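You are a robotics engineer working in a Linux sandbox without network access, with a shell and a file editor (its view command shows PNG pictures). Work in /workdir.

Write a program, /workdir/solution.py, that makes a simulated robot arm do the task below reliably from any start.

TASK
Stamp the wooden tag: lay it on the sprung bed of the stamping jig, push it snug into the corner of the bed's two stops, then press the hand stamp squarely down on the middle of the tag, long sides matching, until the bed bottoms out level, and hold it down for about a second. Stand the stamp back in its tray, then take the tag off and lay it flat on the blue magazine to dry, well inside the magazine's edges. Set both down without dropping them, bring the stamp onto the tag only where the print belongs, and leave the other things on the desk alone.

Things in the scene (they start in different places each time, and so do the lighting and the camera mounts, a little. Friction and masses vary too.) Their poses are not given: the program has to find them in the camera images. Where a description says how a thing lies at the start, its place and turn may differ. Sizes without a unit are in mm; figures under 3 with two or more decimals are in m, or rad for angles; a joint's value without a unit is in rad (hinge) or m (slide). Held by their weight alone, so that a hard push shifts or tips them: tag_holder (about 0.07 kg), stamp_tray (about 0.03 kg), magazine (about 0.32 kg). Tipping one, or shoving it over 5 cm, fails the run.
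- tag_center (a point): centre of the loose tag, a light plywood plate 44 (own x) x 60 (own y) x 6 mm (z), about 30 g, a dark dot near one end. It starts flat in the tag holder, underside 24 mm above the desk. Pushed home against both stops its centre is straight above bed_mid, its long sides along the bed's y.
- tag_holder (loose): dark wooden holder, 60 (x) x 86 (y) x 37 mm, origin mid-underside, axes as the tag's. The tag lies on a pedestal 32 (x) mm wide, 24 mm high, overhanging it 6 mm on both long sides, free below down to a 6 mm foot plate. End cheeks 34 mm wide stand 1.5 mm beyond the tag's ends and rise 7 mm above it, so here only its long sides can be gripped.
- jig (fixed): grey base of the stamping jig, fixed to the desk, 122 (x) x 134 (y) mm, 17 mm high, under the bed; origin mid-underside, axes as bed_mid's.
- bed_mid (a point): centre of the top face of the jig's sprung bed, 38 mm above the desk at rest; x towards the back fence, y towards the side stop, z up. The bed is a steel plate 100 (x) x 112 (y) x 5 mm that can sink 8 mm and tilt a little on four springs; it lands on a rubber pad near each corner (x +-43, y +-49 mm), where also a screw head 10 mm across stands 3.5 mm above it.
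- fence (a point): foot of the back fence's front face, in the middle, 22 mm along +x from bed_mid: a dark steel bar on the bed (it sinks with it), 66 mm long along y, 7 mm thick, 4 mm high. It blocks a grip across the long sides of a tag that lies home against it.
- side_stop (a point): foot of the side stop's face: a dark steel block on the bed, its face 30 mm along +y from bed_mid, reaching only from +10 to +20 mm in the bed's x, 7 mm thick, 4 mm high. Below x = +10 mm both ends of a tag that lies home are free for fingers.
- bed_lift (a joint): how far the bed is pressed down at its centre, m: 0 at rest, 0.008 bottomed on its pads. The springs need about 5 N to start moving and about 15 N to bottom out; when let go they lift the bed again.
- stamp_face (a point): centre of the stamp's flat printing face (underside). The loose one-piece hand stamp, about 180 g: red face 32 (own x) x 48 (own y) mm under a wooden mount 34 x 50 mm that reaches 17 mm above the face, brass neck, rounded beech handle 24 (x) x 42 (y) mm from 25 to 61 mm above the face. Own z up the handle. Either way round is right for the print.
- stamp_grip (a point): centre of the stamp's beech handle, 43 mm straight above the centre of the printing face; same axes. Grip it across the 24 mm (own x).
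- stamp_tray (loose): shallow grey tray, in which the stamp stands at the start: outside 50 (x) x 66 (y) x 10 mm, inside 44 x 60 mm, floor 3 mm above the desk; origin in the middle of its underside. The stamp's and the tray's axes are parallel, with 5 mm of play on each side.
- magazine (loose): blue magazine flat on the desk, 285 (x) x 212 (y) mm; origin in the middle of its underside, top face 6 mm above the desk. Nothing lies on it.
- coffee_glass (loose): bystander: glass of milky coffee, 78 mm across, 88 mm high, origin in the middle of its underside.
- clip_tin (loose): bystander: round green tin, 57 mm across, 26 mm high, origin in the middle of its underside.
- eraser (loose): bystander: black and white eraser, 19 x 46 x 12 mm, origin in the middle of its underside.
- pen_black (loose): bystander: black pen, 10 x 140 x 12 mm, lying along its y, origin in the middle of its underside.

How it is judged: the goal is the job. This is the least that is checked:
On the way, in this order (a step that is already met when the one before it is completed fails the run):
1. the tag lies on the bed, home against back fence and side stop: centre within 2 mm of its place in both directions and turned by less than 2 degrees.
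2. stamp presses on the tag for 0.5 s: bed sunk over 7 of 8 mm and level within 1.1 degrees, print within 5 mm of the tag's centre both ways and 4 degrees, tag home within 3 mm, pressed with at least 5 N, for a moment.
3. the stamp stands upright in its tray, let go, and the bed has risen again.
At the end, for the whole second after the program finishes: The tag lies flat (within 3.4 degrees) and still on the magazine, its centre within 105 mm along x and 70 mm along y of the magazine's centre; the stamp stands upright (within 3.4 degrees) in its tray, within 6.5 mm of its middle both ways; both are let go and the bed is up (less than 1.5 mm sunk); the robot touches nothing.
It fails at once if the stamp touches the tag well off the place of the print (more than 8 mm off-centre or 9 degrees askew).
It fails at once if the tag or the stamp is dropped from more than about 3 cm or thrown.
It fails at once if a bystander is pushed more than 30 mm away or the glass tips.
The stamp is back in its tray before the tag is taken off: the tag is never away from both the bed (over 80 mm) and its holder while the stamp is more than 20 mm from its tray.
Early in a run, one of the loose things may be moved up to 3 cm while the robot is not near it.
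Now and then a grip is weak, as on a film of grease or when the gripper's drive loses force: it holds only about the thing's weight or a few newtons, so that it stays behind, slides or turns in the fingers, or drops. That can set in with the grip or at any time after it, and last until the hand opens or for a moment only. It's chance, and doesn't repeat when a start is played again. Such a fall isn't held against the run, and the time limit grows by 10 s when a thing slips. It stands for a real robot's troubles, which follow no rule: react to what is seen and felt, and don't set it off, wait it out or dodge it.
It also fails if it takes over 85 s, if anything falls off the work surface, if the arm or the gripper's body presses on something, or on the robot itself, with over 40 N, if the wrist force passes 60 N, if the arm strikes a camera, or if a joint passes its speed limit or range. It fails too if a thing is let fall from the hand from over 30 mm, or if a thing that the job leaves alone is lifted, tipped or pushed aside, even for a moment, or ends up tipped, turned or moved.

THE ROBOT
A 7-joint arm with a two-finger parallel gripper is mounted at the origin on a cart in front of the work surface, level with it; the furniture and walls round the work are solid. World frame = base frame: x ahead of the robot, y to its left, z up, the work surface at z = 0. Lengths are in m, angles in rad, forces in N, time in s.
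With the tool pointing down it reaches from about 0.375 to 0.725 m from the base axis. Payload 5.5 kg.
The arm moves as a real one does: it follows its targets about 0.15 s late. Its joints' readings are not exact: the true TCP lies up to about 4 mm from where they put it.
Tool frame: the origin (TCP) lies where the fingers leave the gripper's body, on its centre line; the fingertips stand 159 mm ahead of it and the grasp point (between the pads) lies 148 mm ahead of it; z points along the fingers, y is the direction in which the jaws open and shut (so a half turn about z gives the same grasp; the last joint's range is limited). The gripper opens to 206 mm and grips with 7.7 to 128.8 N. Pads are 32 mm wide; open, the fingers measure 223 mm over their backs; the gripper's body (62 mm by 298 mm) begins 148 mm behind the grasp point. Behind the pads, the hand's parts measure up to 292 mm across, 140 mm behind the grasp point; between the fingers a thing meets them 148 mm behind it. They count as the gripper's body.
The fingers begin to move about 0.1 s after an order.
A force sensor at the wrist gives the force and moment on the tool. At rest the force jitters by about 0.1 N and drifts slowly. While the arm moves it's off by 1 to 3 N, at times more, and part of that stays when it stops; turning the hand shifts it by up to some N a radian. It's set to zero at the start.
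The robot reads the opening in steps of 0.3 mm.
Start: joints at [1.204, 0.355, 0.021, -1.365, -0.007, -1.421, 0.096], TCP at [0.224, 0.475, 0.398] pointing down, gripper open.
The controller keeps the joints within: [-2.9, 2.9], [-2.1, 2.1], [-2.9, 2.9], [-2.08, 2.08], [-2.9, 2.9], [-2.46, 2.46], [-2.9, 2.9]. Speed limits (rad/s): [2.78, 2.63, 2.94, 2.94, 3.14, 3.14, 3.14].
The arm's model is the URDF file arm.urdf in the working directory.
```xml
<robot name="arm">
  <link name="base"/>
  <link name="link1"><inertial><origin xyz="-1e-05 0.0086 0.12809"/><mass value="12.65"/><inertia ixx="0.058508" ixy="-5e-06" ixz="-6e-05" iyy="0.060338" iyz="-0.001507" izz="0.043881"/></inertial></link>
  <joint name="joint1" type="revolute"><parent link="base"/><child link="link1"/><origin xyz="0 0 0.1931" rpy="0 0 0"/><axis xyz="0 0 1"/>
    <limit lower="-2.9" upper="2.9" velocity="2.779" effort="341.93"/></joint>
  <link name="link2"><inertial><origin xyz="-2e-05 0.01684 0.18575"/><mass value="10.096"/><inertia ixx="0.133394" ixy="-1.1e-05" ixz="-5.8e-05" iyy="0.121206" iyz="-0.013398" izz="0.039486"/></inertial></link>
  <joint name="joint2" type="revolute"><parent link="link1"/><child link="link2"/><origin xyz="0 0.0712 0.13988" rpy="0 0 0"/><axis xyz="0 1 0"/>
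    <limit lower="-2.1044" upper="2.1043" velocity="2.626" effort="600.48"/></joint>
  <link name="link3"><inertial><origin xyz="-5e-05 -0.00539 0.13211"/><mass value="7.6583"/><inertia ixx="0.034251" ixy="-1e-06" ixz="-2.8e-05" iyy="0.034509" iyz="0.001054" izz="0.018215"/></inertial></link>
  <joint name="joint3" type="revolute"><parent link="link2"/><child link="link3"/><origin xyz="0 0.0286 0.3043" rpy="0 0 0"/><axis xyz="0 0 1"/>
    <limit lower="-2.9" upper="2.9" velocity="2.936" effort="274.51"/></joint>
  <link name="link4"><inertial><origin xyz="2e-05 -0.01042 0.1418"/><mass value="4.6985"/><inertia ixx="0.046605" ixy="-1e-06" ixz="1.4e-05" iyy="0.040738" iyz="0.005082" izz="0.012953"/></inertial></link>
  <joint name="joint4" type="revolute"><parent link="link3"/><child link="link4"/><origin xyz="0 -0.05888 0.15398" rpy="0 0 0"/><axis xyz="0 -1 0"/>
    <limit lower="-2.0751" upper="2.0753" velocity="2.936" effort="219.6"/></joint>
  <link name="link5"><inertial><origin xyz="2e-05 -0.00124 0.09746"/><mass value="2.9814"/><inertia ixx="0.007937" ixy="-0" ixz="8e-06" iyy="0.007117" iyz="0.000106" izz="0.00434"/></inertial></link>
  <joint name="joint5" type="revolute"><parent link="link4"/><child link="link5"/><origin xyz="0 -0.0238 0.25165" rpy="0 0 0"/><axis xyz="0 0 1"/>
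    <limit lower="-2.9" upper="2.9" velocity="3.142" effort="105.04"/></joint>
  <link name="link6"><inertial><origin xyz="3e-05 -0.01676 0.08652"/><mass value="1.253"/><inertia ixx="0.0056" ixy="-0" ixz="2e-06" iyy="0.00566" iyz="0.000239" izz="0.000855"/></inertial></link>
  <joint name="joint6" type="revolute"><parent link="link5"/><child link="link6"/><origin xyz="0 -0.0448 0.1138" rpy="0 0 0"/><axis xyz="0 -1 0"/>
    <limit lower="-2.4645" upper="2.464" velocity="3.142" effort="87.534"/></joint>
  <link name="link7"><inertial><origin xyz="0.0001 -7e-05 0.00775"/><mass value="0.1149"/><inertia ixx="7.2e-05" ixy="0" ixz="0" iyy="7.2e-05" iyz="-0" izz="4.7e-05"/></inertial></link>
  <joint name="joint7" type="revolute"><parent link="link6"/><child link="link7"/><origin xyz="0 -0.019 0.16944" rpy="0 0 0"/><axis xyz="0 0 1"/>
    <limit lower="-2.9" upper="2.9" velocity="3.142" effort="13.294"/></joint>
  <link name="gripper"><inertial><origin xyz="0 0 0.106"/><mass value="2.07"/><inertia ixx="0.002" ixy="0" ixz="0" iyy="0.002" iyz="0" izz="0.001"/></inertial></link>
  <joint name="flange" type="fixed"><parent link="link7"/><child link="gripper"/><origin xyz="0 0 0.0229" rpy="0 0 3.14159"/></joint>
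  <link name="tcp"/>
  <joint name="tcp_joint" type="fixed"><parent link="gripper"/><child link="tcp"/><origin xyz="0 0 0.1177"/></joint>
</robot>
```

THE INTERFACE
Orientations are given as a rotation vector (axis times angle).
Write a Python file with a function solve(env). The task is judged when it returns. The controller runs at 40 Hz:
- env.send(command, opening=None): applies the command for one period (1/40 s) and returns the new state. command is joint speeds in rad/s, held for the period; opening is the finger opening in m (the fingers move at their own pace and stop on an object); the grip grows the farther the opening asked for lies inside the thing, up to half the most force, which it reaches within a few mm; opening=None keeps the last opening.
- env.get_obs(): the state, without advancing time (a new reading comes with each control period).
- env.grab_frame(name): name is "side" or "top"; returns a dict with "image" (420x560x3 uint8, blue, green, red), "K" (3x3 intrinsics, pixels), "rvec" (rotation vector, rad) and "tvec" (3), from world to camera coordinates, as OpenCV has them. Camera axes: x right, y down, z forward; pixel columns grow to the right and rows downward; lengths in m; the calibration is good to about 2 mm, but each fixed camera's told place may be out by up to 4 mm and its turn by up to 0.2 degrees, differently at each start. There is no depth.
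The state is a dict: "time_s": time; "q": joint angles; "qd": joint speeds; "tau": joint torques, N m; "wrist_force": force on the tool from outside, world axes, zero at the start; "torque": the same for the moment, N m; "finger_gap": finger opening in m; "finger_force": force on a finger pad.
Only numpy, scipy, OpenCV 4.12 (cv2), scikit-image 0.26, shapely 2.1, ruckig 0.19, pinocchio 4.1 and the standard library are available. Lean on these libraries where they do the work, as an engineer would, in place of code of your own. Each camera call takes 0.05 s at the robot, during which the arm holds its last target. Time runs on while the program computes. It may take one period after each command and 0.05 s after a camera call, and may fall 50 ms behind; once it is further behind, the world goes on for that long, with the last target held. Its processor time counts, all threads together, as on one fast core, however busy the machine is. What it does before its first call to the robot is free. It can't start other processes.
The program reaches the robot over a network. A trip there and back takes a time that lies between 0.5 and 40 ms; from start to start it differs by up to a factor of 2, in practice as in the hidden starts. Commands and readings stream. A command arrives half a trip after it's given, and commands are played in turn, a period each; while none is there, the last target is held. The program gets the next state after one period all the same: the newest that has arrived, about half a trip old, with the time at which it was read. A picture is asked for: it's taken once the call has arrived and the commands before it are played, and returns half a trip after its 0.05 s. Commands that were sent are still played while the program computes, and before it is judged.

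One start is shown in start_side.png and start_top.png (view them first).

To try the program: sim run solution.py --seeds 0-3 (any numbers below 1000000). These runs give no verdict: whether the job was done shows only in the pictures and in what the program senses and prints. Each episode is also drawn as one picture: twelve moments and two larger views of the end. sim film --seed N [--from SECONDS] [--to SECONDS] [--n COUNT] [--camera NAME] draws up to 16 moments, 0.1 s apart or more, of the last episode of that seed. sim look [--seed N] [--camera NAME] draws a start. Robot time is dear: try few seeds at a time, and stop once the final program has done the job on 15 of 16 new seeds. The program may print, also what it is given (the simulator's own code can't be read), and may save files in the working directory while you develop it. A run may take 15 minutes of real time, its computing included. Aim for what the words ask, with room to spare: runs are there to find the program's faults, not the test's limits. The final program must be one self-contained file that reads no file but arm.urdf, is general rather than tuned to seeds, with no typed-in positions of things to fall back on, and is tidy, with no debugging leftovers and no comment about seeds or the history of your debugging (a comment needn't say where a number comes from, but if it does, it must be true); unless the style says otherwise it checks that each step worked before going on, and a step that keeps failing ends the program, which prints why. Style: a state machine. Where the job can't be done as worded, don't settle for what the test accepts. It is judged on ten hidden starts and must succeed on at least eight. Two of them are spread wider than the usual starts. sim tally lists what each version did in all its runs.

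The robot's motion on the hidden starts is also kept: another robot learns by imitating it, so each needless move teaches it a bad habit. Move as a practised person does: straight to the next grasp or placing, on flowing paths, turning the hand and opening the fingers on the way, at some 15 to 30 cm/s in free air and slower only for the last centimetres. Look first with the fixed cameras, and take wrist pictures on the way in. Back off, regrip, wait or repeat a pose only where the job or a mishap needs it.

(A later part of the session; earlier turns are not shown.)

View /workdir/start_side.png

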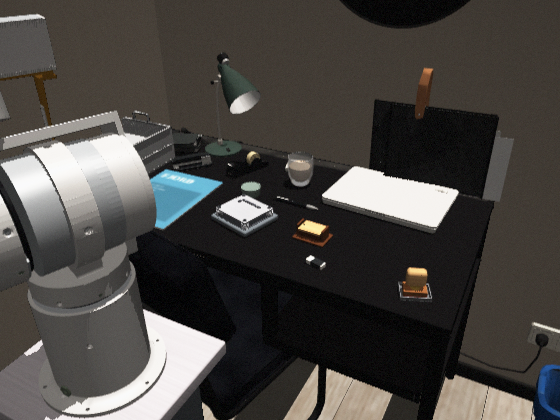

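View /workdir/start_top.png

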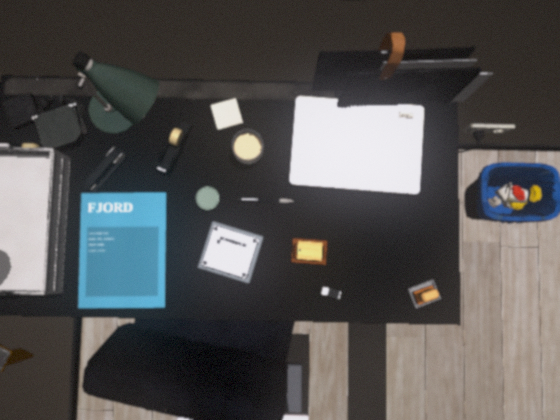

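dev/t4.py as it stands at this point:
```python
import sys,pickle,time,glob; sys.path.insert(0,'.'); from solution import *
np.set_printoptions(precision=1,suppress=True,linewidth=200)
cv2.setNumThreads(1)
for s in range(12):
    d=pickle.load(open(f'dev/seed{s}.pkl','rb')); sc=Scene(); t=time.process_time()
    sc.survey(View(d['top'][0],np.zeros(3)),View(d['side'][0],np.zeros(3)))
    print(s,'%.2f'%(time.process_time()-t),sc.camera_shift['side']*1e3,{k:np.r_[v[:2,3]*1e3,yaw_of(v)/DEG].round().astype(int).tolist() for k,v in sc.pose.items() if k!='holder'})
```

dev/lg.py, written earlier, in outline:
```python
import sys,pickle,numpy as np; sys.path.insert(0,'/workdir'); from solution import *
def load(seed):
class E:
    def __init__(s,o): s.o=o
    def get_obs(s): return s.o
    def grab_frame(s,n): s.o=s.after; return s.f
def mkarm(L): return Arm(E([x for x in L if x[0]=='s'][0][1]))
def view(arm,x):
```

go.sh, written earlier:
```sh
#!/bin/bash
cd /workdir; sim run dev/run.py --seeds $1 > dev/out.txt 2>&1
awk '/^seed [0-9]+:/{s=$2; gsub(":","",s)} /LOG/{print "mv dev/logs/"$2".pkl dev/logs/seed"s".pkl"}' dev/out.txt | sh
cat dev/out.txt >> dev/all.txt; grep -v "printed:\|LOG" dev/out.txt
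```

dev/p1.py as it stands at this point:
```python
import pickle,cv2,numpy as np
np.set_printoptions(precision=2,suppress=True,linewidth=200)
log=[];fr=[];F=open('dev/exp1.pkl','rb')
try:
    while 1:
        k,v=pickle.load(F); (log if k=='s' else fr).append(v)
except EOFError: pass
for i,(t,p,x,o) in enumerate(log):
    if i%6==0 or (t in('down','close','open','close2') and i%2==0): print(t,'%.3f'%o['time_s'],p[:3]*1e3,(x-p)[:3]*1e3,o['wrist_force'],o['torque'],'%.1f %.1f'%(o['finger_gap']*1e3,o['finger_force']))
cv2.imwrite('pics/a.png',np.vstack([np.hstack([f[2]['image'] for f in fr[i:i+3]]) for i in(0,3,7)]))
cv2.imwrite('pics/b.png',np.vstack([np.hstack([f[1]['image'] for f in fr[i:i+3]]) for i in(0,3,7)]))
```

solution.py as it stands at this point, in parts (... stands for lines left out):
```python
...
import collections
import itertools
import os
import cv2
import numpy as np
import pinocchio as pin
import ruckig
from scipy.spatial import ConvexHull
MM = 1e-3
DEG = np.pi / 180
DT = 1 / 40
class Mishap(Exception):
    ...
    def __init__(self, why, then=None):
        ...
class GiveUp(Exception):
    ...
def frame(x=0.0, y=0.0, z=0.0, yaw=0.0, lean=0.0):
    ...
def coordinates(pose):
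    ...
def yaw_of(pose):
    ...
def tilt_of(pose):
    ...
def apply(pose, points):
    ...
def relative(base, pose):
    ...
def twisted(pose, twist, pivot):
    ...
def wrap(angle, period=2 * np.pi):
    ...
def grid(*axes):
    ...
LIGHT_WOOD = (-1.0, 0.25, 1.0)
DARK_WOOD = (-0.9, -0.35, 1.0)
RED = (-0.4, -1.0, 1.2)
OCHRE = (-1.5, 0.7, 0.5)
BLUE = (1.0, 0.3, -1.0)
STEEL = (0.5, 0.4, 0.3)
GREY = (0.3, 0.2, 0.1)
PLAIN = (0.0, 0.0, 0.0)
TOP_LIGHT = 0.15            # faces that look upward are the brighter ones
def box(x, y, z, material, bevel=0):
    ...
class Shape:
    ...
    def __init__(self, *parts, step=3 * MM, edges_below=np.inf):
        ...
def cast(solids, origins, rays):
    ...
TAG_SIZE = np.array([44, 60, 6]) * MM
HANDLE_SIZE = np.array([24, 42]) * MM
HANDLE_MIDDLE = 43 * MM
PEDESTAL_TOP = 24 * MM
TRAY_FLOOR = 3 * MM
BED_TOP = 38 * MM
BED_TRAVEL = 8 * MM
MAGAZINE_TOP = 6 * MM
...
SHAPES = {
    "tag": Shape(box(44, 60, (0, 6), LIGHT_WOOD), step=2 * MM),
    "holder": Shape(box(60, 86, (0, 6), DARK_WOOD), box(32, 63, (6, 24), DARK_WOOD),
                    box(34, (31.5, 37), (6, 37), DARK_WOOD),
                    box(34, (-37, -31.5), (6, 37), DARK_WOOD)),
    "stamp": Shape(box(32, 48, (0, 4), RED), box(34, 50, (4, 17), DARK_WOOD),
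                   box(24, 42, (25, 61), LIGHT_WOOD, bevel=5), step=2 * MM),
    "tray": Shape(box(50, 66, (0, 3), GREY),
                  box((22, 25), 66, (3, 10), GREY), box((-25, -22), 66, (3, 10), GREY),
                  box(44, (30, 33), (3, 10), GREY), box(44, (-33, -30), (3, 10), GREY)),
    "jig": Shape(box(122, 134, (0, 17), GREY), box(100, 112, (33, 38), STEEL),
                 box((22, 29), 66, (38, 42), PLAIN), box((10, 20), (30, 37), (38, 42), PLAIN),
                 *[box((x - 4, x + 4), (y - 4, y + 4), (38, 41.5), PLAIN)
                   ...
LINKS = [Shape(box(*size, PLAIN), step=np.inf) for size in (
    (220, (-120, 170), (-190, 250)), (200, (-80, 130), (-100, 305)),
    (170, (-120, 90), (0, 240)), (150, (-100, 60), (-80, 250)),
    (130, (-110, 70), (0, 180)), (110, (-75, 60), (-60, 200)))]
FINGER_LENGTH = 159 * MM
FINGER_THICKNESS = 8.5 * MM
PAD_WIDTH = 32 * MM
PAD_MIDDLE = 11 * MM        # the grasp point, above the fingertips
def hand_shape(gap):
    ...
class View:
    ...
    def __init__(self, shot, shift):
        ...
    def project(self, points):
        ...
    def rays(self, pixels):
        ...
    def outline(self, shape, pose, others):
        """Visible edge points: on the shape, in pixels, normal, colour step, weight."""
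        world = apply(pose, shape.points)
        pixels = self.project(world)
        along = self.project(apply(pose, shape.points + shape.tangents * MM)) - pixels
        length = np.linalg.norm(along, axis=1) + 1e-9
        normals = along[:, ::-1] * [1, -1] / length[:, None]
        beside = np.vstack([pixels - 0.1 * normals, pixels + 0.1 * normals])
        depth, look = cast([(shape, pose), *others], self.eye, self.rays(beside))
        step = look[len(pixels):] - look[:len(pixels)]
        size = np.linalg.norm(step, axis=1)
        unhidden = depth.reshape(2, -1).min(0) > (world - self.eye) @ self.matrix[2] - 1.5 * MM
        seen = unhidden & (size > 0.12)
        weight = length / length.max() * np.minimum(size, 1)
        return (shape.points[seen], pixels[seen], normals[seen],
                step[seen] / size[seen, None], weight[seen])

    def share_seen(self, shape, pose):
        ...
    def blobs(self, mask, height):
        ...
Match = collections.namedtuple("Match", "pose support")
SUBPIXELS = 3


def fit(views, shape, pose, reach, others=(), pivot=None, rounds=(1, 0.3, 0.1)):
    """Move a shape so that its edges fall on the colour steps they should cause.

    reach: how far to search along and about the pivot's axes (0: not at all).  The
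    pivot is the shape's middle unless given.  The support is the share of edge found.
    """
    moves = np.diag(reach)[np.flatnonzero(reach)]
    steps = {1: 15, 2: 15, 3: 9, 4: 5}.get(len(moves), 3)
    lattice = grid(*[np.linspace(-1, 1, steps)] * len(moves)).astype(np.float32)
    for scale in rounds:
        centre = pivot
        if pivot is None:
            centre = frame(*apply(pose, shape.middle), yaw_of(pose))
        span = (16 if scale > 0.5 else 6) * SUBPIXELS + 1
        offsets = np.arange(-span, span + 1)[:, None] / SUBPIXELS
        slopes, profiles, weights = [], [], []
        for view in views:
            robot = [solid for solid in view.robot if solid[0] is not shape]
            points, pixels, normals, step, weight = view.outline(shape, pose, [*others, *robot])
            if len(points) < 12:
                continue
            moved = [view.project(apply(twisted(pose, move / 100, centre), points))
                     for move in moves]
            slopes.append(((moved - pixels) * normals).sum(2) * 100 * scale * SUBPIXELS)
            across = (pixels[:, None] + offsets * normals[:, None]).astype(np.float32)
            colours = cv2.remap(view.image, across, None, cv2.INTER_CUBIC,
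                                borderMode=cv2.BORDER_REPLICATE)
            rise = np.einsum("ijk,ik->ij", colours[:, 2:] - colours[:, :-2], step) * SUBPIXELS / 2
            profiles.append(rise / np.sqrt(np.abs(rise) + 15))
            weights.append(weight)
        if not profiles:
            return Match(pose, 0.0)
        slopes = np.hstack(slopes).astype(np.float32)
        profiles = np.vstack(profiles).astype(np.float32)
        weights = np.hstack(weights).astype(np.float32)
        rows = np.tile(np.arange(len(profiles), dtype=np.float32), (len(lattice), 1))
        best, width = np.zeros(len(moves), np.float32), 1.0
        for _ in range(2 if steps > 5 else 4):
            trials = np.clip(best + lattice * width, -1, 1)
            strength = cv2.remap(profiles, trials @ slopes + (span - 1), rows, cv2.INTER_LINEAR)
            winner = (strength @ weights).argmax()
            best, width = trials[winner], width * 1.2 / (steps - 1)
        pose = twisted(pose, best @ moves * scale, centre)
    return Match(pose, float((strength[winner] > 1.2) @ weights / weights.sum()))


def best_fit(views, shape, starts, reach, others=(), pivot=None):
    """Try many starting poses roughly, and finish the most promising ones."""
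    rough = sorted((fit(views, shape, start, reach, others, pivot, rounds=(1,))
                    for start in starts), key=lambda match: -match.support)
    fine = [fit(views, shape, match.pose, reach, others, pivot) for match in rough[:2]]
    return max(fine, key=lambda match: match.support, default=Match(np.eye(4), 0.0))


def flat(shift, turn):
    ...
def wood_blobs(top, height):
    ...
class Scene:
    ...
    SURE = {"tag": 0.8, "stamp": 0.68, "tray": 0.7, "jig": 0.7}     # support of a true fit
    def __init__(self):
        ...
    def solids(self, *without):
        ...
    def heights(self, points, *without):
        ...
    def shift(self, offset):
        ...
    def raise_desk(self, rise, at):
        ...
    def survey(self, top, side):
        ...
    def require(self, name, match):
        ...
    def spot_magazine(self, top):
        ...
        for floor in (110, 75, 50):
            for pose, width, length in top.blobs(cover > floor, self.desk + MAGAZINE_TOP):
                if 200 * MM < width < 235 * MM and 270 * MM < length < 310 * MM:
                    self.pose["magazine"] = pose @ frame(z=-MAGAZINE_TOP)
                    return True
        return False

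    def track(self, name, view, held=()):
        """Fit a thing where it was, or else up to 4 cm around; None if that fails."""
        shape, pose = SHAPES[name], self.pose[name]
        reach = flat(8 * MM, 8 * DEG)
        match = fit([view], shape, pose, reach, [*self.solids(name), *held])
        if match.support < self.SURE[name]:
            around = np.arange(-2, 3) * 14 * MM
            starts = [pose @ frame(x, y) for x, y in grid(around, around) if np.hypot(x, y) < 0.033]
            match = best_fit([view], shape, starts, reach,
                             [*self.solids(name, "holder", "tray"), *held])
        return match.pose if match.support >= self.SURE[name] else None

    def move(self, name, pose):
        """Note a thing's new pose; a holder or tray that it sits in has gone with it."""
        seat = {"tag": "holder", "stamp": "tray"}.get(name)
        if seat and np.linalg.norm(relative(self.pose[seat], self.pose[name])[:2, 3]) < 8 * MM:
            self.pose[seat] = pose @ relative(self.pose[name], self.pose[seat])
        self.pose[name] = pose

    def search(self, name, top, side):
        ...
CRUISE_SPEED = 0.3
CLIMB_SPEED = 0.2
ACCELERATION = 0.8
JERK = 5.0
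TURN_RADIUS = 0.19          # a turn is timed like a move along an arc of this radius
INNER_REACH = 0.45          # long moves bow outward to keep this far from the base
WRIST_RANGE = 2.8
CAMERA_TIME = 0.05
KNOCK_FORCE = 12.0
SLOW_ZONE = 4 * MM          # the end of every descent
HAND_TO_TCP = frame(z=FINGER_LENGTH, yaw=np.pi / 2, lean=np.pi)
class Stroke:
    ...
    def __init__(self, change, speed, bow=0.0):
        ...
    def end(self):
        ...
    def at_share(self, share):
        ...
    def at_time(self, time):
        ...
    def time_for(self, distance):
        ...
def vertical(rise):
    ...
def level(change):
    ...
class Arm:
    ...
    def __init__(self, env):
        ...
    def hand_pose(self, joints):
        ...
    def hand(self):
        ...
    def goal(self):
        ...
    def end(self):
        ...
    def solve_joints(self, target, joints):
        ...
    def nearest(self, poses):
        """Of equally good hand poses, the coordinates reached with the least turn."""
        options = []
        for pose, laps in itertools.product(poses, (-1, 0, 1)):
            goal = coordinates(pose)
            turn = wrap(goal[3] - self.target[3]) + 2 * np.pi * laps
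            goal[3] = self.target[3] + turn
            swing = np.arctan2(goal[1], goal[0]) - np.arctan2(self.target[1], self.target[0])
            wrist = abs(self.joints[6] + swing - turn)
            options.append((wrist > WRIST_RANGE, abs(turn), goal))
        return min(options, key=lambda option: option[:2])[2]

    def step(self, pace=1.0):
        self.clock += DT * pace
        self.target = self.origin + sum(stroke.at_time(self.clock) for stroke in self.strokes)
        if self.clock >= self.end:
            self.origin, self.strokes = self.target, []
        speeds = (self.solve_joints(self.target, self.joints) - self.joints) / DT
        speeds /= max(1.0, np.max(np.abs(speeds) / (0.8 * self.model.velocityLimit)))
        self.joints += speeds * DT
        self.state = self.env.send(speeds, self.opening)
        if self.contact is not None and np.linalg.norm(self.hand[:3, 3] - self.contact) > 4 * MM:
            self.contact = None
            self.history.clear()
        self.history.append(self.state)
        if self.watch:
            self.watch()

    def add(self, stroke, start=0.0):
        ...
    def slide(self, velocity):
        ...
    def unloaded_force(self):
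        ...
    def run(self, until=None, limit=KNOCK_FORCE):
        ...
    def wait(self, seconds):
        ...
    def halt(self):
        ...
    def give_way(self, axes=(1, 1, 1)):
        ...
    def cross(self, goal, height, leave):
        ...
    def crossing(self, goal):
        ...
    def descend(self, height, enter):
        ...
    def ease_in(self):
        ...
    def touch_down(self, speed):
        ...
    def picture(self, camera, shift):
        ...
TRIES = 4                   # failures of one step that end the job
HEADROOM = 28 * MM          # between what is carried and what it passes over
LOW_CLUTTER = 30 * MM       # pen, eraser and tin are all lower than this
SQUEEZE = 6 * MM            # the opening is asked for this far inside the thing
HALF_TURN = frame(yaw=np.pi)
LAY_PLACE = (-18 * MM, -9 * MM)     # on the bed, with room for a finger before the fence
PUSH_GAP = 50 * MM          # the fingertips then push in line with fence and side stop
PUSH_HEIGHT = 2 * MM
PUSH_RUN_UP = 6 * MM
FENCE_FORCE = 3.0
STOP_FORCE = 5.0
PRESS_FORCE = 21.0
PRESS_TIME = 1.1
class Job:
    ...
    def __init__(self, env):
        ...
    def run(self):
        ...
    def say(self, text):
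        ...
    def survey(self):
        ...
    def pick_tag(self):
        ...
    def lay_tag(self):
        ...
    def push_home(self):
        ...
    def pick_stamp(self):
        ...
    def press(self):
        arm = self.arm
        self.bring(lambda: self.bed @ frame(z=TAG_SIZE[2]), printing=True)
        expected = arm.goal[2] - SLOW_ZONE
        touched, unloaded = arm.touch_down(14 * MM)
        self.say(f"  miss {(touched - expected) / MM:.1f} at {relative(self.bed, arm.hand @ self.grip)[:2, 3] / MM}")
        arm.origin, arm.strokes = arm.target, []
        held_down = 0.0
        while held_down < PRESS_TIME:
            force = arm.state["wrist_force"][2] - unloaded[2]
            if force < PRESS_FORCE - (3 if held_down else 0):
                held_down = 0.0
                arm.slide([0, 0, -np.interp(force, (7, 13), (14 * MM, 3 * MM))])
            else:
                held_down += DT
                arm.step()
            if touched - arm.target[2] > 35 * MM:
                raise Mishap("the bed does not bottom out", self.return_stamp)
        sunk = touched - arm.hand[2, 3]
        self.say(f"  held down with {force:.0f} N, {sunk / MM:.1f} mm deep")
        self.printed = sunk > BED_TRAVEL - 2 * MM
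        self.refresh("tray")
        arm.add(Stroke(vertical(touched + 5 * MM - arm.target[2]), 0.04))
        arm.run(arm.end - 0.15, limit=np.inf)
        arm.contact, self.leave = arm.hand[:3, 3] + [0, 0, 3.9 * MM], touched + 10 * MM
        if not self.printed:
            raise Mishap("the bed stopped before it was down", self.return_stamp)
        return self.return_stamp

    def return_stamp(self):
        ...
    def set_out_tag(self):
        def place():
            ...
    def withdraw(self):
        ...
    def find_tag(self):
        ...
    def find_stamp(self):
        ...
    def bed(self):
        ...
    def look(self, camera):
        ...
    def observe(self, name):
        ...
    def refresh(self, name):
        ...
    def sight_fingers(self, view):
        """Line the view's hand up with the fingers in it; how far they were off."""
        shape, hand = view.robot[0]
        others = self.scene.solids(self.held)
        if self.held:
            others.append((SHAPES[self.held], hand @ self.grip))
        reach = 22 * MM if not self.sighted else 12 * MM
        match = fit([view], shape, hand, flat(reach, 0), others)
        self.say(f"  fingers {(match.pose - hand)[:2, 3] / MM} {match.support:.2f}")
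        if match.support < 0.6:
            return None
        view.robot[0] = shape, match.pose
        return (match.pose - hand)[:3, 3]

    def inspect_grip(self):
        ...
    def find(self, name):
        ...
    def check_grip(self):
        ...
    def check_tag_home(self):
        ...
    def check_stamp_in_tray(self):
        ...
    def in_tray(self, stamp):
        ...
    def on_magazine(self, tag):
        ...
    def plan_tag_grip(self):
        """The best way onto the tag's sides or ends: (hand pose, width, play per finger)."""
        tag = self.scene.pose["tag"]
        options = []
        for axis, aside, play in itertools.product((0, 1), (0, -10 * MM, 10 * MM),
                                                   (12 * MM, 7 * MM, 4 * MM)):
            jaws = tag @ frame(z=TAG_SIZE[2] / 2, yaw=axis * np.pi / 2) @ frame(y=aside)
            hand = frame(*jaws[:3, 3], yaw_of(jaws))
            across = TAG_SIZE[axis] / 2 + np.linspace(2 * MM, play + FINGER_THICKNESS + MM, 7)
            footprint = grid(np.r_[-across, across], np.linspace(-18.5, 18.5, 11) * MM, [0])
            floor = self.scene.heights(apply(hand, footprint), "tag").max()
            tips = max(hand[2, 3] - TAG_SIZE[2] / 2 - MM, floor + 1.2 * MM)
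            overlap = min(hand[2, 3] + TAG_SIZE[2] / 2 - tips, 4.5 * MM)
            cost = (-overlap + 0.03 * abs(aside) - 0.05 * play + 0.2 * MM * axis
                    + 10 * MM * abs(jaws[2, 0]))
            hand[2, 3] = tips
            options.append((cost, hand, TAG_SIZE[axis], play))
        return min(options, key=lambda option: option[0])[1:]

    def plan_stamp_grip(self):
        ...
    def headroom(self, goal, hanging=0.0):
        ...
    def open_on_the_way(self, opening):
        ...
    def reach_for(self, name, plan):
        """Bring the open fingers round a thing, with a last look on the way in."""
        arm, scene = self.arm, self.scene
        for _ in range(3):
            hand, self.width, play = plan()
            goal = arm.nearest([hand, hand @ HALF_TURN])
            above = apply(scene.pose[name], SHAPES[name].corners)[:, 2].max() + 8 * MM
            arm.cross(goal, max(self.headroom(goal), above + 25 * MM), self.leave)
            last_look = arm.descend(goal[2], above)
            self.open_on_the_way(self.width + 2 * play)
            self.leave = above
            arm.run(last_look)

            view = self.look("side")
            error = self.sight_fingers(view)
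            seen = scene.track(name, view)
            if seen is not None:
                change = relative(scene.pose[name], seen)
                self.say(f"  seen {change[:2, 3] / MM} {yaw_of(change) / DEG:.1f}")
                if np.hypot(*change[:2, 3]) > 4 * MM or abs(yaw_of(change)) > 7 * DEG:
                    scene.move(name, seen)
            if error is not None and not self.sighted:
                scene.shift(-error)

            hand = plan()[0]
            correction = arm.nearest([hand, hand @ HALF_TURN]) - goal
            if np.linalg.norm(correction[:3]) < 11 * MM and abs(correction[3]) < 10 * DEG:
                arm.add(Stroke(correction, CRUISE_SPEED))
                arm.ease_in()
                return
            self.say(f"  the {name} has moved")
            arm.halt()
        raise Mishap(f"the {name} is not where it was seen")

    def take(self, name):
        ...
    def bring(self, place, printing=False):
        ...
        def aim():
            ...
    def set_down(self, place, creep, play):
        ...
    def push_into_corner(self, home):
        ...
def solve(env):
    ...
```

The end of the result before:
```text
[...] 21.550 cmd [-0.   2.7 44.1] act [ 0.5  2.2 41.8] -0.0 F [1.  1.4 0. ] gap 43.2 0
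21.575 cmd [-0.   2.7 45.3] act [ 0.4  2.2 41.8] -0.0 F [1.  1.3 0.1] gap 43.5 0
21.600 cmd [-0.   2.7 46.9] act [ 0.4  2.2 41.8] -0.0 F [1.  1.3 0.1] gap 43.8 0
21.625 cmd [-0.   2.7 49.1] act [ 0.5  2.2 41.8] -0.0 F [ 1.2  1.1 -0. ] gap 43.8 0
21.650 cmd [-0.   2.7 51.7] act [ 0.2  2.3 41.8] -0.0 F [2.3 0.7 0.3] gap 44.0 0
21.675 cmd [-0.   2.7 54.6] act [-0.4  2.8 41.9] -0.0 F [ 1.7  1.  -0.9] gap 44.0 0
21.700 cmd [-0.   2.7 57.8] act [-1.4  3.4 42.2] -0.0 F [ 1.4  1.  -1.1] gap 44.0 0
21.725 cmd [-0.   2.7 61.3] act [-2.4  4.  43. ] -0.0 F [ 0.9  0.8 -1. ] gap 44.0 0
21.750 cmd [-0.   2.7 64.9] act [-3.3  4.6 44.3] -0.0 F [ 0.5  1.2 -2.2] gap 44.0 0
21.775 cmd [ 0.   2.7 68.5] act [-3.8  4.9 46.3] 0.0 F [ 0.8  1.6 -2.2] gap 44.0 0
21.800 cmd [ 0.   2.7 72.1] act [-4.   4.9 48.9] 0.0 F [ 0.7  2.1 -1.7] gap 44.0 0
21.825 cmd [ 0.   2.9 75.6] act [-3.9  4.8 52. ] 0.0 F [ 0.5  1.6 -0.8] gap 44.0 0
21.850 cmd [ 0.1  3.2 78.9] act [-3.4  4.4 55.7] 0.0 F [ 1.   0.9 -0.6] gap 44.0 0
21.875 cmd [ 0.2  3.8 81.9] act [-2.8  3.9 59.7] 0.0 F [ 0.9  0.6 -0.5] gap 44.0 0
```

```bash
cd /workdir; python - <<'E'
exec(open('dev/ed.py').read())
rep("depth.reshape(2, -1).min(0) >","depth.reshape(2, -1).max(0) >")
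between("    reach: how far to search","def best_fit",'''    reach: how far to search along and about the pivot's axes (0: not at all).  Unless
    given, the pivot is the shape's middle, with x along the last view's line of sight.
    The support is the share of the edges that was found.
    """
    moves = np.diag(reach)[np.flatnonzero(reach)]
    for scale in rounds:
        centre = pivot
        if pivot is None:
            middle = apply(pose, shape.middle)
            centre = frame(*middle, np.arctan2(*(middle - views[-1].eye)[1::-1]))
        span = (16 if scale > 0.5 else 6) * SUBPIXELS + 1
        offsets = np.arange(-span, span + 1)[:, None] / SUBPIXELS
        slopes, profiles, weights = [], [], []
        for view in views:
            robot = [solid for solid in view.robot if solid[0] is not shape]
            points, pixels, normals, step, weight = view.outline(shape, pose, [*others, *robot])
            if len(points) < 12:
                continue
            moved = [view.project(apply(twisted(pose, move / 100, centre), points))
                     for move in moves]
            slopes.append(((moved - pixels) * normals).sum(2) * 100 * scale)
            across = (pixels[:, None] + offsets * normals[:, None]).astype(np.float32)
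            colours = cv2.remap(view.image, across, None, cv2.INTER_CUBIC,
                                borderMode=cv2.BORDER_REPLICATE)
            rise = np.einsum("ijk,ik->ij", colours[:, 2:] - colours[:, :-2], step) * SUBPIXELS / 2
            profiles.append(rise / np.sqrt(np.abs(rise) + 15))
            weights.append(weight)
        if not profiles:
            return Match(pose, 0.0)
        slopes, profiles, weights = np.hstack(slopes), np.vstack(profiles), np.hstack(weights)
        best, strength = search_lattice(slopes, profiles.astype(np.float32), weights)
        pose = twisted(pose, best @ moves * scale, centre)
    return Match(pose, float((strength > 1.2) @ weights / weights.sum()))


def search_lattice(slopes, profiles, weights):
    """The mix of moves, each within +-1, that puts the most edge strength under the points."""
    sides = np.ceil(np.abs(slopes).max(1)).clip(2, 12)         # about a pixel a step
    while np.prod(2 * sides + 1) > 1300:
        sides[sides.argmax()] -= 1
    best, width = np.zeros(len(slopes)), np.ones(len(slopes))
    for _ in range(3):
        lattice = np.indices((2 * sides + 1).astype(int)).reshape(len(sides), -1).T / sides - 1
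        trials = np.clip(best + lattice * width, -1, 1)
        columns = (trials @ slopes * SUBPIXELS + profiles.shape[1] // 2).astype(np.float32)
        rows = np.tile(np.arange(len(profiles), dtype=np.float32), (len(trials), 1))
        strength = cv2.remap(profiles, columns, rows, cv2.INTER_LINEAR)
        winner = (strength @ weights.astype(np.float32)).argmax()
        best, width, sides = trials[winner], 0.8 * width / sides, np.minimum(sides, 2)
    return best, strength[winner]


''')
between('        """Fit a thing where it was','    def move(self','''        """Fit a thing where it was, or else up to 4 cm around; None if that fails."""
        shape, pose = SHAPES[name], self.pose[name]
        others = self.solids(name)
        match = fit([view], shape, pose, flat(3 * MM, 3 * DEG), others, rounds=(1, 0.3))
        if match.support < self.SURE[name]:
            around = np.arange(-2, 3) * 14 * MM
            starts = [pose @ frame(x, y) for x, y in grid(around, around) if np.hypot(x, y) < 0.033]
            match = best_fit([view], shape, starts, flat(8 * MM, 8 * DEG),
                             self.solids(name, "holder", "tray"))
        self.support = match.support
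        return match.pose if match.support >= self.SURE[name] else None

''')
rep("def track(self, name, view, held=()):","def track(self, name, view):")
rep('''self.say(f"  seen {change[:2, 3] / MM} {yaw_of(change) / DEG:.1f}")''','''self.say(f"  seen {change[:2, 3] / MM} {yaw_of(change) / DEG:.1f} {scene.support:.2f}")''')
rep("reach = 22 * MM if not self.sighted else 12 * MM","reach = 20 * MM if not self.sighted else 10 * MM")
rep('''        options = []
        for axis, aside, play''','''        on_bed = apply(relative(self.bed, tag), SHAPES["tag"].corners)
        if np.abs(on_bed.max(0) - [22 * MM, 30 * MM, 6 * MM]).max() < 8 * MM:
            # Closing must move the tag off the side stop, never jam it against it.
            tag = frame(*self.bed[:3, 1] * -3.5 * MM) @ tag
        options = []
        for axis, aside, play''')
rep('''        if self.contact is not None and np.linalg.norm(self.hand[:3, 3] - self.contact) > 4 * MM:''','''        if self.contact is not None and np.linalg.norm(self.hand[:3, 3] - self.contact) > 8 * MM:''')
rep("arm.hand[:3, 3] + [0, 0, 3.9 * MM], touched","arm.hand[:3, 3], touched")
save()
E
python dev/t4.py | cut -c1-130; dev/go.sh 0-3
```

```text
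0 0.64 [10.9 -0.   0. ] {'jig': [456, 60, 7], 'tag': [516, -418, 10], 'stamp': [502, -249, -22], 'tray': [502, -246, -23], 'magazi
1 0.58 [-3.3  8.4  0. ] {'jig': [493, -48, 9], 'tag': [499, -216, -44], 'stamp': [423, -363, 0], 'tray': [421, -362, -1], 'magazin
2 0.44 [-1.9 -5.4  0. ] {'jig': [508, -85, -10], 'tag': [502, -457, -3], 'stamp': [500, -291, -20], 'tray': [501, -291, -22], 'mag
3 0.48 [-0.7 -3.4  0. ] {'jig': [494, -57, 6], 'tag': [487, -474, -19], 'stamp': [599, -238, 12], 'tray': [599, -237, 12], 'magazi
4 0.43 [-0.5  4.2  0. ] {'jig': [532, -28, 15], 'tag': [423, -380, -7], 'stamp': [597, -304, 17], 'tray': [597, -302, 17], 'magazi
5 0.44 [-4.3 -1.9  0. ] {'jig': [529, 94, -8], 'tag': [555, -436, 4], 'stamp': [600, -182, 16], 'tray': [601, -183, 16], 'magazine
6 0.23 [-4.6 -4.7  0. ] {'jig': [551, -145, 3], 'tag': [592, -301, 34], 'stamp': [552, -427, 6], 'tray': [550, -428, 6], 'magazine
7 0.42 [ 2.1 -3.8  0. ] {'jig': [499, -51, -9], 'tag': [614, -125, -8], 'stamp': [416, -258, 0], 'tray': [418, -259, 3], 'magazine
8 0.40 [-2.2  4.4  0. ] {'jig': [533, 58, 13], 'tag': [526, -109, -6], 'stamp': [513, -386, 18], 'tray': [512, -383, 19], 'magazin
9 0.45 [11.9 -1.8  0. ] {'jig': [530, 80, -11], 'tag': [536, -94, -12], 'stamp': [504, -384, 1], 'tray': [500, -384, 1], 'magazine
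10 0.43 [ 1.6 -3.5  0. ] {'jig': [515, 64, 7], 'tag': [536, -362, -34], 'stamp': [550, -217, -6], 'tray': [551, -215, -8], 'magazi
11 0.48 [-13.3  -6.3   0. ] {'jig': [606, -78, -16], 'tag': [618, -232, -5], 'stamp': [447, -418, 13], 'tray': [450, -416, 13], 'm
seed 0: ran (30.68 s, 0.17 s of it while the program computed)
  peaks (forces smoothed over 0.04 s; joint_speed as a share of its limit): {'wrist_N': 26.34, 'joint_speed': 0.53}
      0.0 s  survey
      0.1 s  pick_tag
      3.8 s    fingers [2.8 1.3] 0.69
      3.8 s    seen [-1.   1.1] 1.1 0.90
      4.8 s    gap 43.2 64 err [ 0.7 -0.4  0.8]
      4.8 s    fingers [1.  2.2] 0.92
      4.8 s  lay_tag
      7.0 s    fingers [ 1.9 -1.5] 0.94
      7.0 s    slip [-2.5 -1.2] 1.0 0.93
      8.0 s    miss -0.3 at [ 1.1 -0.2]
      8.0 s  push_home
     11.7 s    force [13.6 19.5]
     11.9 s    stops felt [2.4 1.4] mm
     11.9 s  pick_stamp
     13.5 s    fingers [4.4 1.4] 0.98
     13.5 s    seen [ 1.2 -0.1] -1.0 0.83
     14.4 s    tag off [-0.  0.] 0.0
     14.7 s    gap 23.8 64 err [ 0.8 -0.2  0.7]
     14.7 s  press
     16.4 s    fingers [ 4.4 -1.5] 0.85
     16.4 s    slip [-2.1 -0.8] -1.0 0.77
     17.2 s    miss -0.2 at [ 1.2 -0.1]
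     19.7 s    held down with 26 N, 14.1 mm deep
     20.3 s  return_stamp
     21.9 s    fingers [1.7 0.7] 0.92
     21.9 s    slip [-0.4  6. ] 0.0 0.74
     23.0 s    miss -0.1 at [ 0.8 -0.3]
     23.2 s  pick_tag
     24.9 s    fingers [-0. -3.] 0.97
     24.9 s    seen [ 0.5 -2.7] -2.1 0.88
     25.6 s    stamp off [2.3 2. ]
     25.9 s    gap 59.0 64 err [ 1.  -0.1  0.7]
     25.9 s  set_out_tag
     27.3 s    fingers [ 2.7 -1.4] 0.90
     27.3 s    slip [-2.1  0.7] -3.0 0.87
     28.4 s    miss 0.3 at [ 0.8 -0.1]
     28.5 s  withdraw
     29.4 s    tag on magazine [1.2 2.4]
     29.4 s  done
seed 1: ran (28.37 s, 0.18 s of it while the program computed)
  peaks (forces smoothed over 0.04 s; joint_speed as a share of its limit): {'wrist_N': 26.55, 'joint_speed': 0.62}
      0.0 s  survey
      0.1 s  pick_tag
      3.1 s    fingers [-4.9  7.5] 0.98
      3.1 s    seen [-0.4 -4.2] -1.3 0.98
      4.1 s    gap 43.2 64 err [1.1 0.2 0.8]
      4.2 s    fingers [0.4 0.1] 0.90
      4.2 s  lay_tag
      5.4 s    fingers [2.7 1. ] 0.94
      5.4 s    slip [ 0.6 -1.7] -1.8 0.99
      6.4 s    miss -0.5 at [ 1.  -0.5]
      6.4 s  push_home
      9.9 s    force [ 7.3 12.8]
     10.0 s    stops felt [-1.4  1.9] mm
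     10.0 s  pick_stamp
     11.6 s    fingers [1.3 2.5] 0.99
     11.6 s    seen [0. 0.] -0.0 0.90
     12.6 s    tag off [-0.3  0.4] -1.4
     12.9 s    gap 23.8 64 err [ 0.6 -0.5  0.7]
     12.9 s  press
     14.5 s    fingers [0.9 2.3] 0.91
     14.5 s    slip [-1.7  0.1] -1.0 0.86
     15.4 s    miss -0.4 at [ 1.1 -0.7]
     17.5 s    held down with 28 N, 7.8 mm deep
     18.0 s  return_stamp
     19.6 s    fingers [4.6 3.4] 0.89
     19.6 s    slip [-0.3 -2. ] -0.6 0.78
     20.5 s    miss 2.7 at [ 1.6 -0.8]
     20.6 s  pick_tag
     22.4 s    fingers [-5.7 -1.6] 0.95
     22.4 s    seen [-1.6  0. ] -0.1 0.93
     23.1 s    stamp off [4.  1.5]
     23.4 s    gap 59.0 64 err [ 0.9 -0.2  0.7]
     23.4 s  set_out_tag
     25.0 s    fingers [-2.1  0.3] 0.92
     25.0 s    slip [-2.3  1.9] -2.9 0.84
     26.1 s    miss 0.3 at [ 0.8 -0.3]
     26.2 s  withdraw
     27.1 s    tag on magazine [-1.5  0.3]
     27.1 s  done
seed 2: stopped at 34.94 s: the force at the wrist passed 60 N (34.94 s, 0.47 s of it while the program computed)
  peaks (forces smoothed over 0.04 s; joint_speed as a share of its limit): {'wrist_N': 65.64, 'joint_speed': 0.48}
      0.0 s  survey
      0.1 s  pick_tag
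      4.0 s    fingers [5.5 4.9] 0.94
      4.0 s    seen [-1.2 -0.6] -0.0 1.00
      4.9 s    gap 43.2 64 err [ 0.7 -0.3  0.8]
      5.0 s    fingers [18.1  0.6] 0.84
      5.0 s  lay_tag
      6.8 s    fingers [-15.4  -0.3] 0.95
      6.8 s    slip [ 1.4 -3.1] -1.0 0.99
      8.0 s    miss -3.0 at [ 0.6 -0. ]
      8.0 s  push_home
     12.3 s    the stops were not felt
     12.5 s  find_tag
     12.6 s  push_home
     15.6 s    force [ 3.2 12.2]
     15.8 s    stops felt [-0.7  5. ] mm
     15.8 s  pick_stamp
     17.0 s    fingers [-17.4   6.4] 0.95
     17.0 s    seen [-1.  -0.8] -0.5 0.85
     17.5 s    the hand ran into something
     17.5 s  pick_stamp
     17.9 s    fingers [-16.3   5.4] 0.94
     17.9 s    seen [-5.4  0.7] -2.2 0.76
     18.8 s    tag off [-4.3 -0.5] -3.0
     18.8 s    the tag is not home
     18.8 s  find_tag
     18.8 s  push_home
     22.2 s    force [ 3.7 11.9]
     22.4 s    stops felt [-7.8  0.3] mm
     22.4 s    the tag stopped short of the corner
     22.6 s  find_tag
     22.6 s  push_home
     25.0 s    force [ 4.6 10.1]
     25.1 s    stops felt [-4.7 -0.1] mm
     25.1 s  pick_stamp
     26.4 s    fingers [ 0.7 15.2] 0.84
     26.4 s    seen [-5.5  0.5] 3.9 0.69
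     26.9 s    the hand ran into something
     26.9 s  pick_stamp
     27.2 s    fingers [ 2.  13.5] 0.82
     28.2 s    tag off [-0.9 -0.6] -1.8
     28.5 s    gap 23.8 64 err [ 0.9 -0.2  0.7]
     28.5 s  press
     29.8 s    fingers [ -9.1 -13.3] 0.31
     30.7 s    miss -0.5 at [ 1.  -0.3]
     32.8 s    held down with 29 N, 7.7 mm deep
     33.3 s  return_stamp
     34.5 s    fingers [ 2.7 -7.9] 0.28
seed 3: ran (30.06 s, 0.23 s of it while the program computed)
  peaks (forces smoothed over 0.04 s; joint_speed as a share of its limit): {'wrist_N': 26.67, 'joint_speed': 0.59}
      0.0 s  survey
      0.1 s  pick_tag
      3.9 s    fingers [ 3.4 -0.2] 0.94
      3.9 s    seen [0. 0.] 0.0 0.97
      4.9 s    gap 43.2 64 err [ 0.7 -0.3  0.8]
      5.0 s    fingers [ 0.9 -0.6] 0.84
      5.0 s  lay_tag
      7.0 s    fingers [-4.2 -0.3] 0.94
      7.0 s    slip [ 1.  -1.1] -0.6 0.90
      7.9 s    miss -0.2 at [ 0.9 -0.3]
      8.0 s  push_home
     12.0 s    force [10.2 15.9]
     12.2 s    stops felt [5.5 0.8] mm
     12.2 s  pick_stamp
     13.4 s    fingers [1.4 2.2] 0.94
     13.4 s    seen [-1.7 -0.2] 0.2 0.87
     14.5 s    tag off [-1.4 -1.4] 0.2
     14.7 s    gap 23.8 64 err [ 0.6 -0.3  0.7]
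     14.7 s  press
     16.0 s    fingers [4.1 3. ] 0.92
     16.0 s    slip [-0.8 -2.3] -1.1 0.71
     16.9 s    miss -0.5 at [ 1.1 -0.6]
     19.0 s    held down with 28 N, 7.7 mm deep
     19.5 s  return_stamp
     20.7 s    fingers [4.8 3.4] 0.72
     20.7 s    slip [-0. -2.] 0.0 0.69
     21.9 s    miss -0.1 at [ 0.6 -0.2]
     22.0 s  pick_tag
     23.8 s    fingers [0.1 0.1] 0.98
     23.8 s    seen [-2.  -0.6] -1.9 0.91
     24.5 s    stamp off [3.9 1.5]
     24.8 s    gap 59.0 64 err [ 1.1 -0.1  0.8]
     24.8 s  set_out_tag
     26.7 s    fingers [-1.5 -1.3] 0.86
     26.7 s    slip [-1.3  0.3] -5.0 0.87
     26.7 s    the tag has shifted in the fingers
     27.0 s    the hand ran into something
     27.0 s  set_out_tag
     27.3 s    fingers [-2.1 -1.8] 0.92
     27.3 s    slip [-0.5 -0.9] 3.8 0.91
     27.7 s    miss 24.6 at [-0.9 -0.6]
     27.8 s  withdraw
     28.7 s    tag on magazine [-22.6  30.2]
     28.7 s  done
seed 0 drawn, picture: /workdir/pics/film_23_0.png
seed 1 drawn, picture: /workdir/pics/film_23_1.png
seed 2 drawn, picture: /workdir/pics/film_23_2.png
seed 3 drawn, picture: /workdir/pics/film_23_3.png
4 run
```

```bash
cd /workdir; python - <<'E'
exec(open('dev/ed.py').read())
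between("    sides = np.ceil(np.abs(slopes)","def best_fit",'''    # Search along moves that do not mask each other, at about a pixel a step.
    basis = np.linalg.eigh(slopes * weights @ slopes.T)[1].T
    sides = np.ceil(np.abs(basis @ slopes).max(1)).clip(2, 12)
    while np.prod(2 * sides + 1) > 1000:
        sides[sides.argmax()] -= 1
    best, width = np.zeros(len(slopes)), np.ones(len(slopes))
    for _ in range(3):
        lattice = np.indices((2 * sides + 1).astype(int)).reshape(len(sides), -1).T / sides - 1
        trials = np.clip(best + lattice * width @ basis, -1, 1)
        columns = (trials @ slopes * SUBPIXELS + profiles.shape[1] // 2).astype(np.float32)
        rows = np.tile(np.arange(len(profiles), dtype=np.float32), (len(trials), 1))
        strength = cv2.remap(profiles, columns, rows, cv2.INTER_LINEAR)
        winner = (strength @ weights.astype(np.float32)).argmax()
        best, width, sides = trials[winner], 0.8 * width / sides, np.minimum(sides, 2)
    return best, strength[winner]


''')
save()
E
cat > dev/t6.py <<'E'
from lg import *
import time
ims=[]
for seed in sys.argv[1:]:
    L=load(seed); arm=mkarm(L); print('seed',seed); first=None
    for x in L:
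        if x[0]=='f' and x[1]=='side' and x[5]:
            v=view(arm,x); sh,H=v.robot[0]
            if first is None: first=x[6]['side']
            d=first-x[6]['side']; v.eye=v.eye+d
            oth=[(SHAPES[k],frame(*d)@T) for k,T in x[5].items() if k!=x[7]]
            if x[7]: oth.append((SHAPES[x[7]],H@x[8]))
            t=time.process_time(); m=fit([v],sh,H,flat(.02,0),oth); t=time.process_time()-t
            J=pin.computeFrameJacobian(arm.model,arm.data,x[4]['q'],arm.tcp,pin.LOCAL_WORLD_ALIGNED); vel=(J@x[4]['qd'])[:3]
            pv=(v.project(H[:3,3]+vel*.01)-v.project(H[:3,3]))*100
            print('%5.1f'%x[3]['time_s'],'dt %.3f'%(x[3]['time_s']-x[4]['time_s']),x[7],'px',v.project(m.pose[:3,3])-v.project(H[:3,3]),'v px/s',pv,'%.2f %.3f'%(m.support,t))
            if len(ims)<20: ims.append(draw(v,[(sh,m.pose)],H[:3,3]+[0,0,.03],(56,64),6))
cv2.imwrite('pics/a.png',np.vstack([np.hstack(ims[i:i+5]) for i in range(0,20,5)]))
E
python dev/t6.py 0 2 1 3
```

View /workdir/pics/a.png

```text
seed 0
  3.8 dt 0.050 None px [-0.3 -0.8] v px/s [86.9 86.1] 0.69 0.031
  4.8 dt 0.050 tag px [-1.2 -1.3] v px/s [-0.3 -0.2] 0.95 0.009
  7.0 dt 0.050 tag px [ 0.4 -1.2] v px/s [-96.    2.7] 0.94 0.011
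 13.5 dt 0.050 None px [-0.4 -1.4] v px/s [118.5  10.4] 0.97 0.009
 16.4 dt 0.058 stamp px [ 1.2 -0.8] v px/s [-96.6 -11.9] 0.86 0.011
 21.9 dt 0.050 stamp px [-0.4 -0.9] v px/s [93.3 58.3] 0.92 0.010
 24.9 dt 0.050 None px [ 0.8 -0.1] v px/s [-97.8   4.3] 0.97 0.012
 27.3 dt 0.050 tag px [ 0.9 -0.7] v px/s [-43.5  -0.6] 0.91 0.009
 29.4 dt 0.050 None px [ 1.  -0.9] v px/s [-1.2 -6.2] 0.96 0.009
seed 2
  4.0 dt 0.050 None px [-1.7 -1.8] v px/s [81.1 93.8] 0.94 0.010
  5.0 dt 0.050 tag px [-0.5 -4.6] v px/s [0.2 0.2] 0.89 0.009
  6.8 dt 0.050 tag px [-0.6 -1.4] v px/s [-100.5   -4.5] 0.97 0.010
 12.6 dt 0.050 None px [-0.9  0.4] v px/s [-0.1  0.2] 0.93 0.011
 17.0 dt 0.050 None px [-1.4 -1.5] v px/s [120.6  23.3] 0.96 0.010
 17.9 dt 0.050 None px [-1.  -1.3] v px/s [ -0.7 -27.7] 0.95 0.010
 22.6 dt 0.050 None px [-1.  -0.3] v px/s [-0.3  0.8] 0.98 0.011
 26.4 dt 0.050 None px [-1.3 -1.3] v px/s [118.2  24.7] 0.97 0.010
 27.2 dt 0.050 None px [-0.9 -1.3] v px/s [ -3.6 -22.9] 0.95 0.012
 29.8 dt 0.050 stamp px [-0.7 -1.1] v px/s [-92.9 -27.5] 0.97 0.011
 34.5 dt 0.050 stamp px [-1.1 -1.7] v px/s [90.6 75.3] 0.95 0.010
seed 1
  3.1 dt 0.050 None px [-3.8  0.4] v px/s [107.4  53.9] 0.99 0.012
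  4.2 dt 0.050 tag px [-3.6  0.5] v px/s [0.4 0.6] 0.92 0.011
  5.4 dt 0.050 tag px [-3.6 -0.4] v px/s [-96.2 -17. ] 0.94 0.010
 11.6 dt 0.058 None px [-3.9 -0.8] v px/s [116.7  41.1] 0.99 0.010
 14.5 dt 0.050 stamp px [-3.6 -3.7] v px/s [-85.3 -30.9] 0.92 0.011
 19.6 dt 0.050 stamp px [-4.2 -0.5] v px/s [86.6 84.4] 0.86 0.010
 22.4 dt 0.050 None px [-3.3  2.7] v px/s [-79.8 -21.8] 0.94 0.011
 25.0 dt 0.050 tag px [-3.   0.4] v px/s [-54.    8.5] 0.93 0.009
 27.1 dt 0.058 None px [-3.   0.2] v px/s [-1.5 -6.1] 0.98 0.009
seed 3
  3.9 dt 0.050 None px [ 0.5 -0.7] v px/s [105.8  66.3] 0.94 0.009
  5.0 dt 0.050 tag px [ 0.8 -0.9] v px/s [0.4 0.2] 0.85 0.009
  7.0 dt 0.050 tag px [0.4 0. ] v px/s [-93. -25.] 0.94 0.010
 13.4 dt 0.050 None px [0.3 0.1] v px/s [112.1  -8.4] 0.94 0.008
 14.5 dt 0.058 None px [ 0.7 -5.4] v px/s [-2.2  2.6] 0.66 0.010
 16.0 dt 0.050 stamp px [ 0.4 -0.7] v px/s [-103.1    0.4] 0.87 0.010
 20.7 dt 0.050 stamp px [ 0.  -0.2] v px/s [88.8 41.5] 0.74 0.009
 22.0 dt 0.050 None px [ 0.8 -5.5] v px/s [0.1 0.3] 0.63 0.010
 23.8 dt 0.050 None px [0.5 1.3] v px/s [-68.3  16.8] 0.95 0.011
 26.7 dt 0.050 tag px [0.5 0.6] v px/s [-51.7   5.8] 0.87 0.009
 27.3 dt 0.050 tag px [0.4 0.9] v px/s [-5.6 -0.9] 0.92 0.008
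 28.7 dt 0.050 None px [0.6 0.4] v px/s [-2.3 -4.9] 0.94 0.009
```

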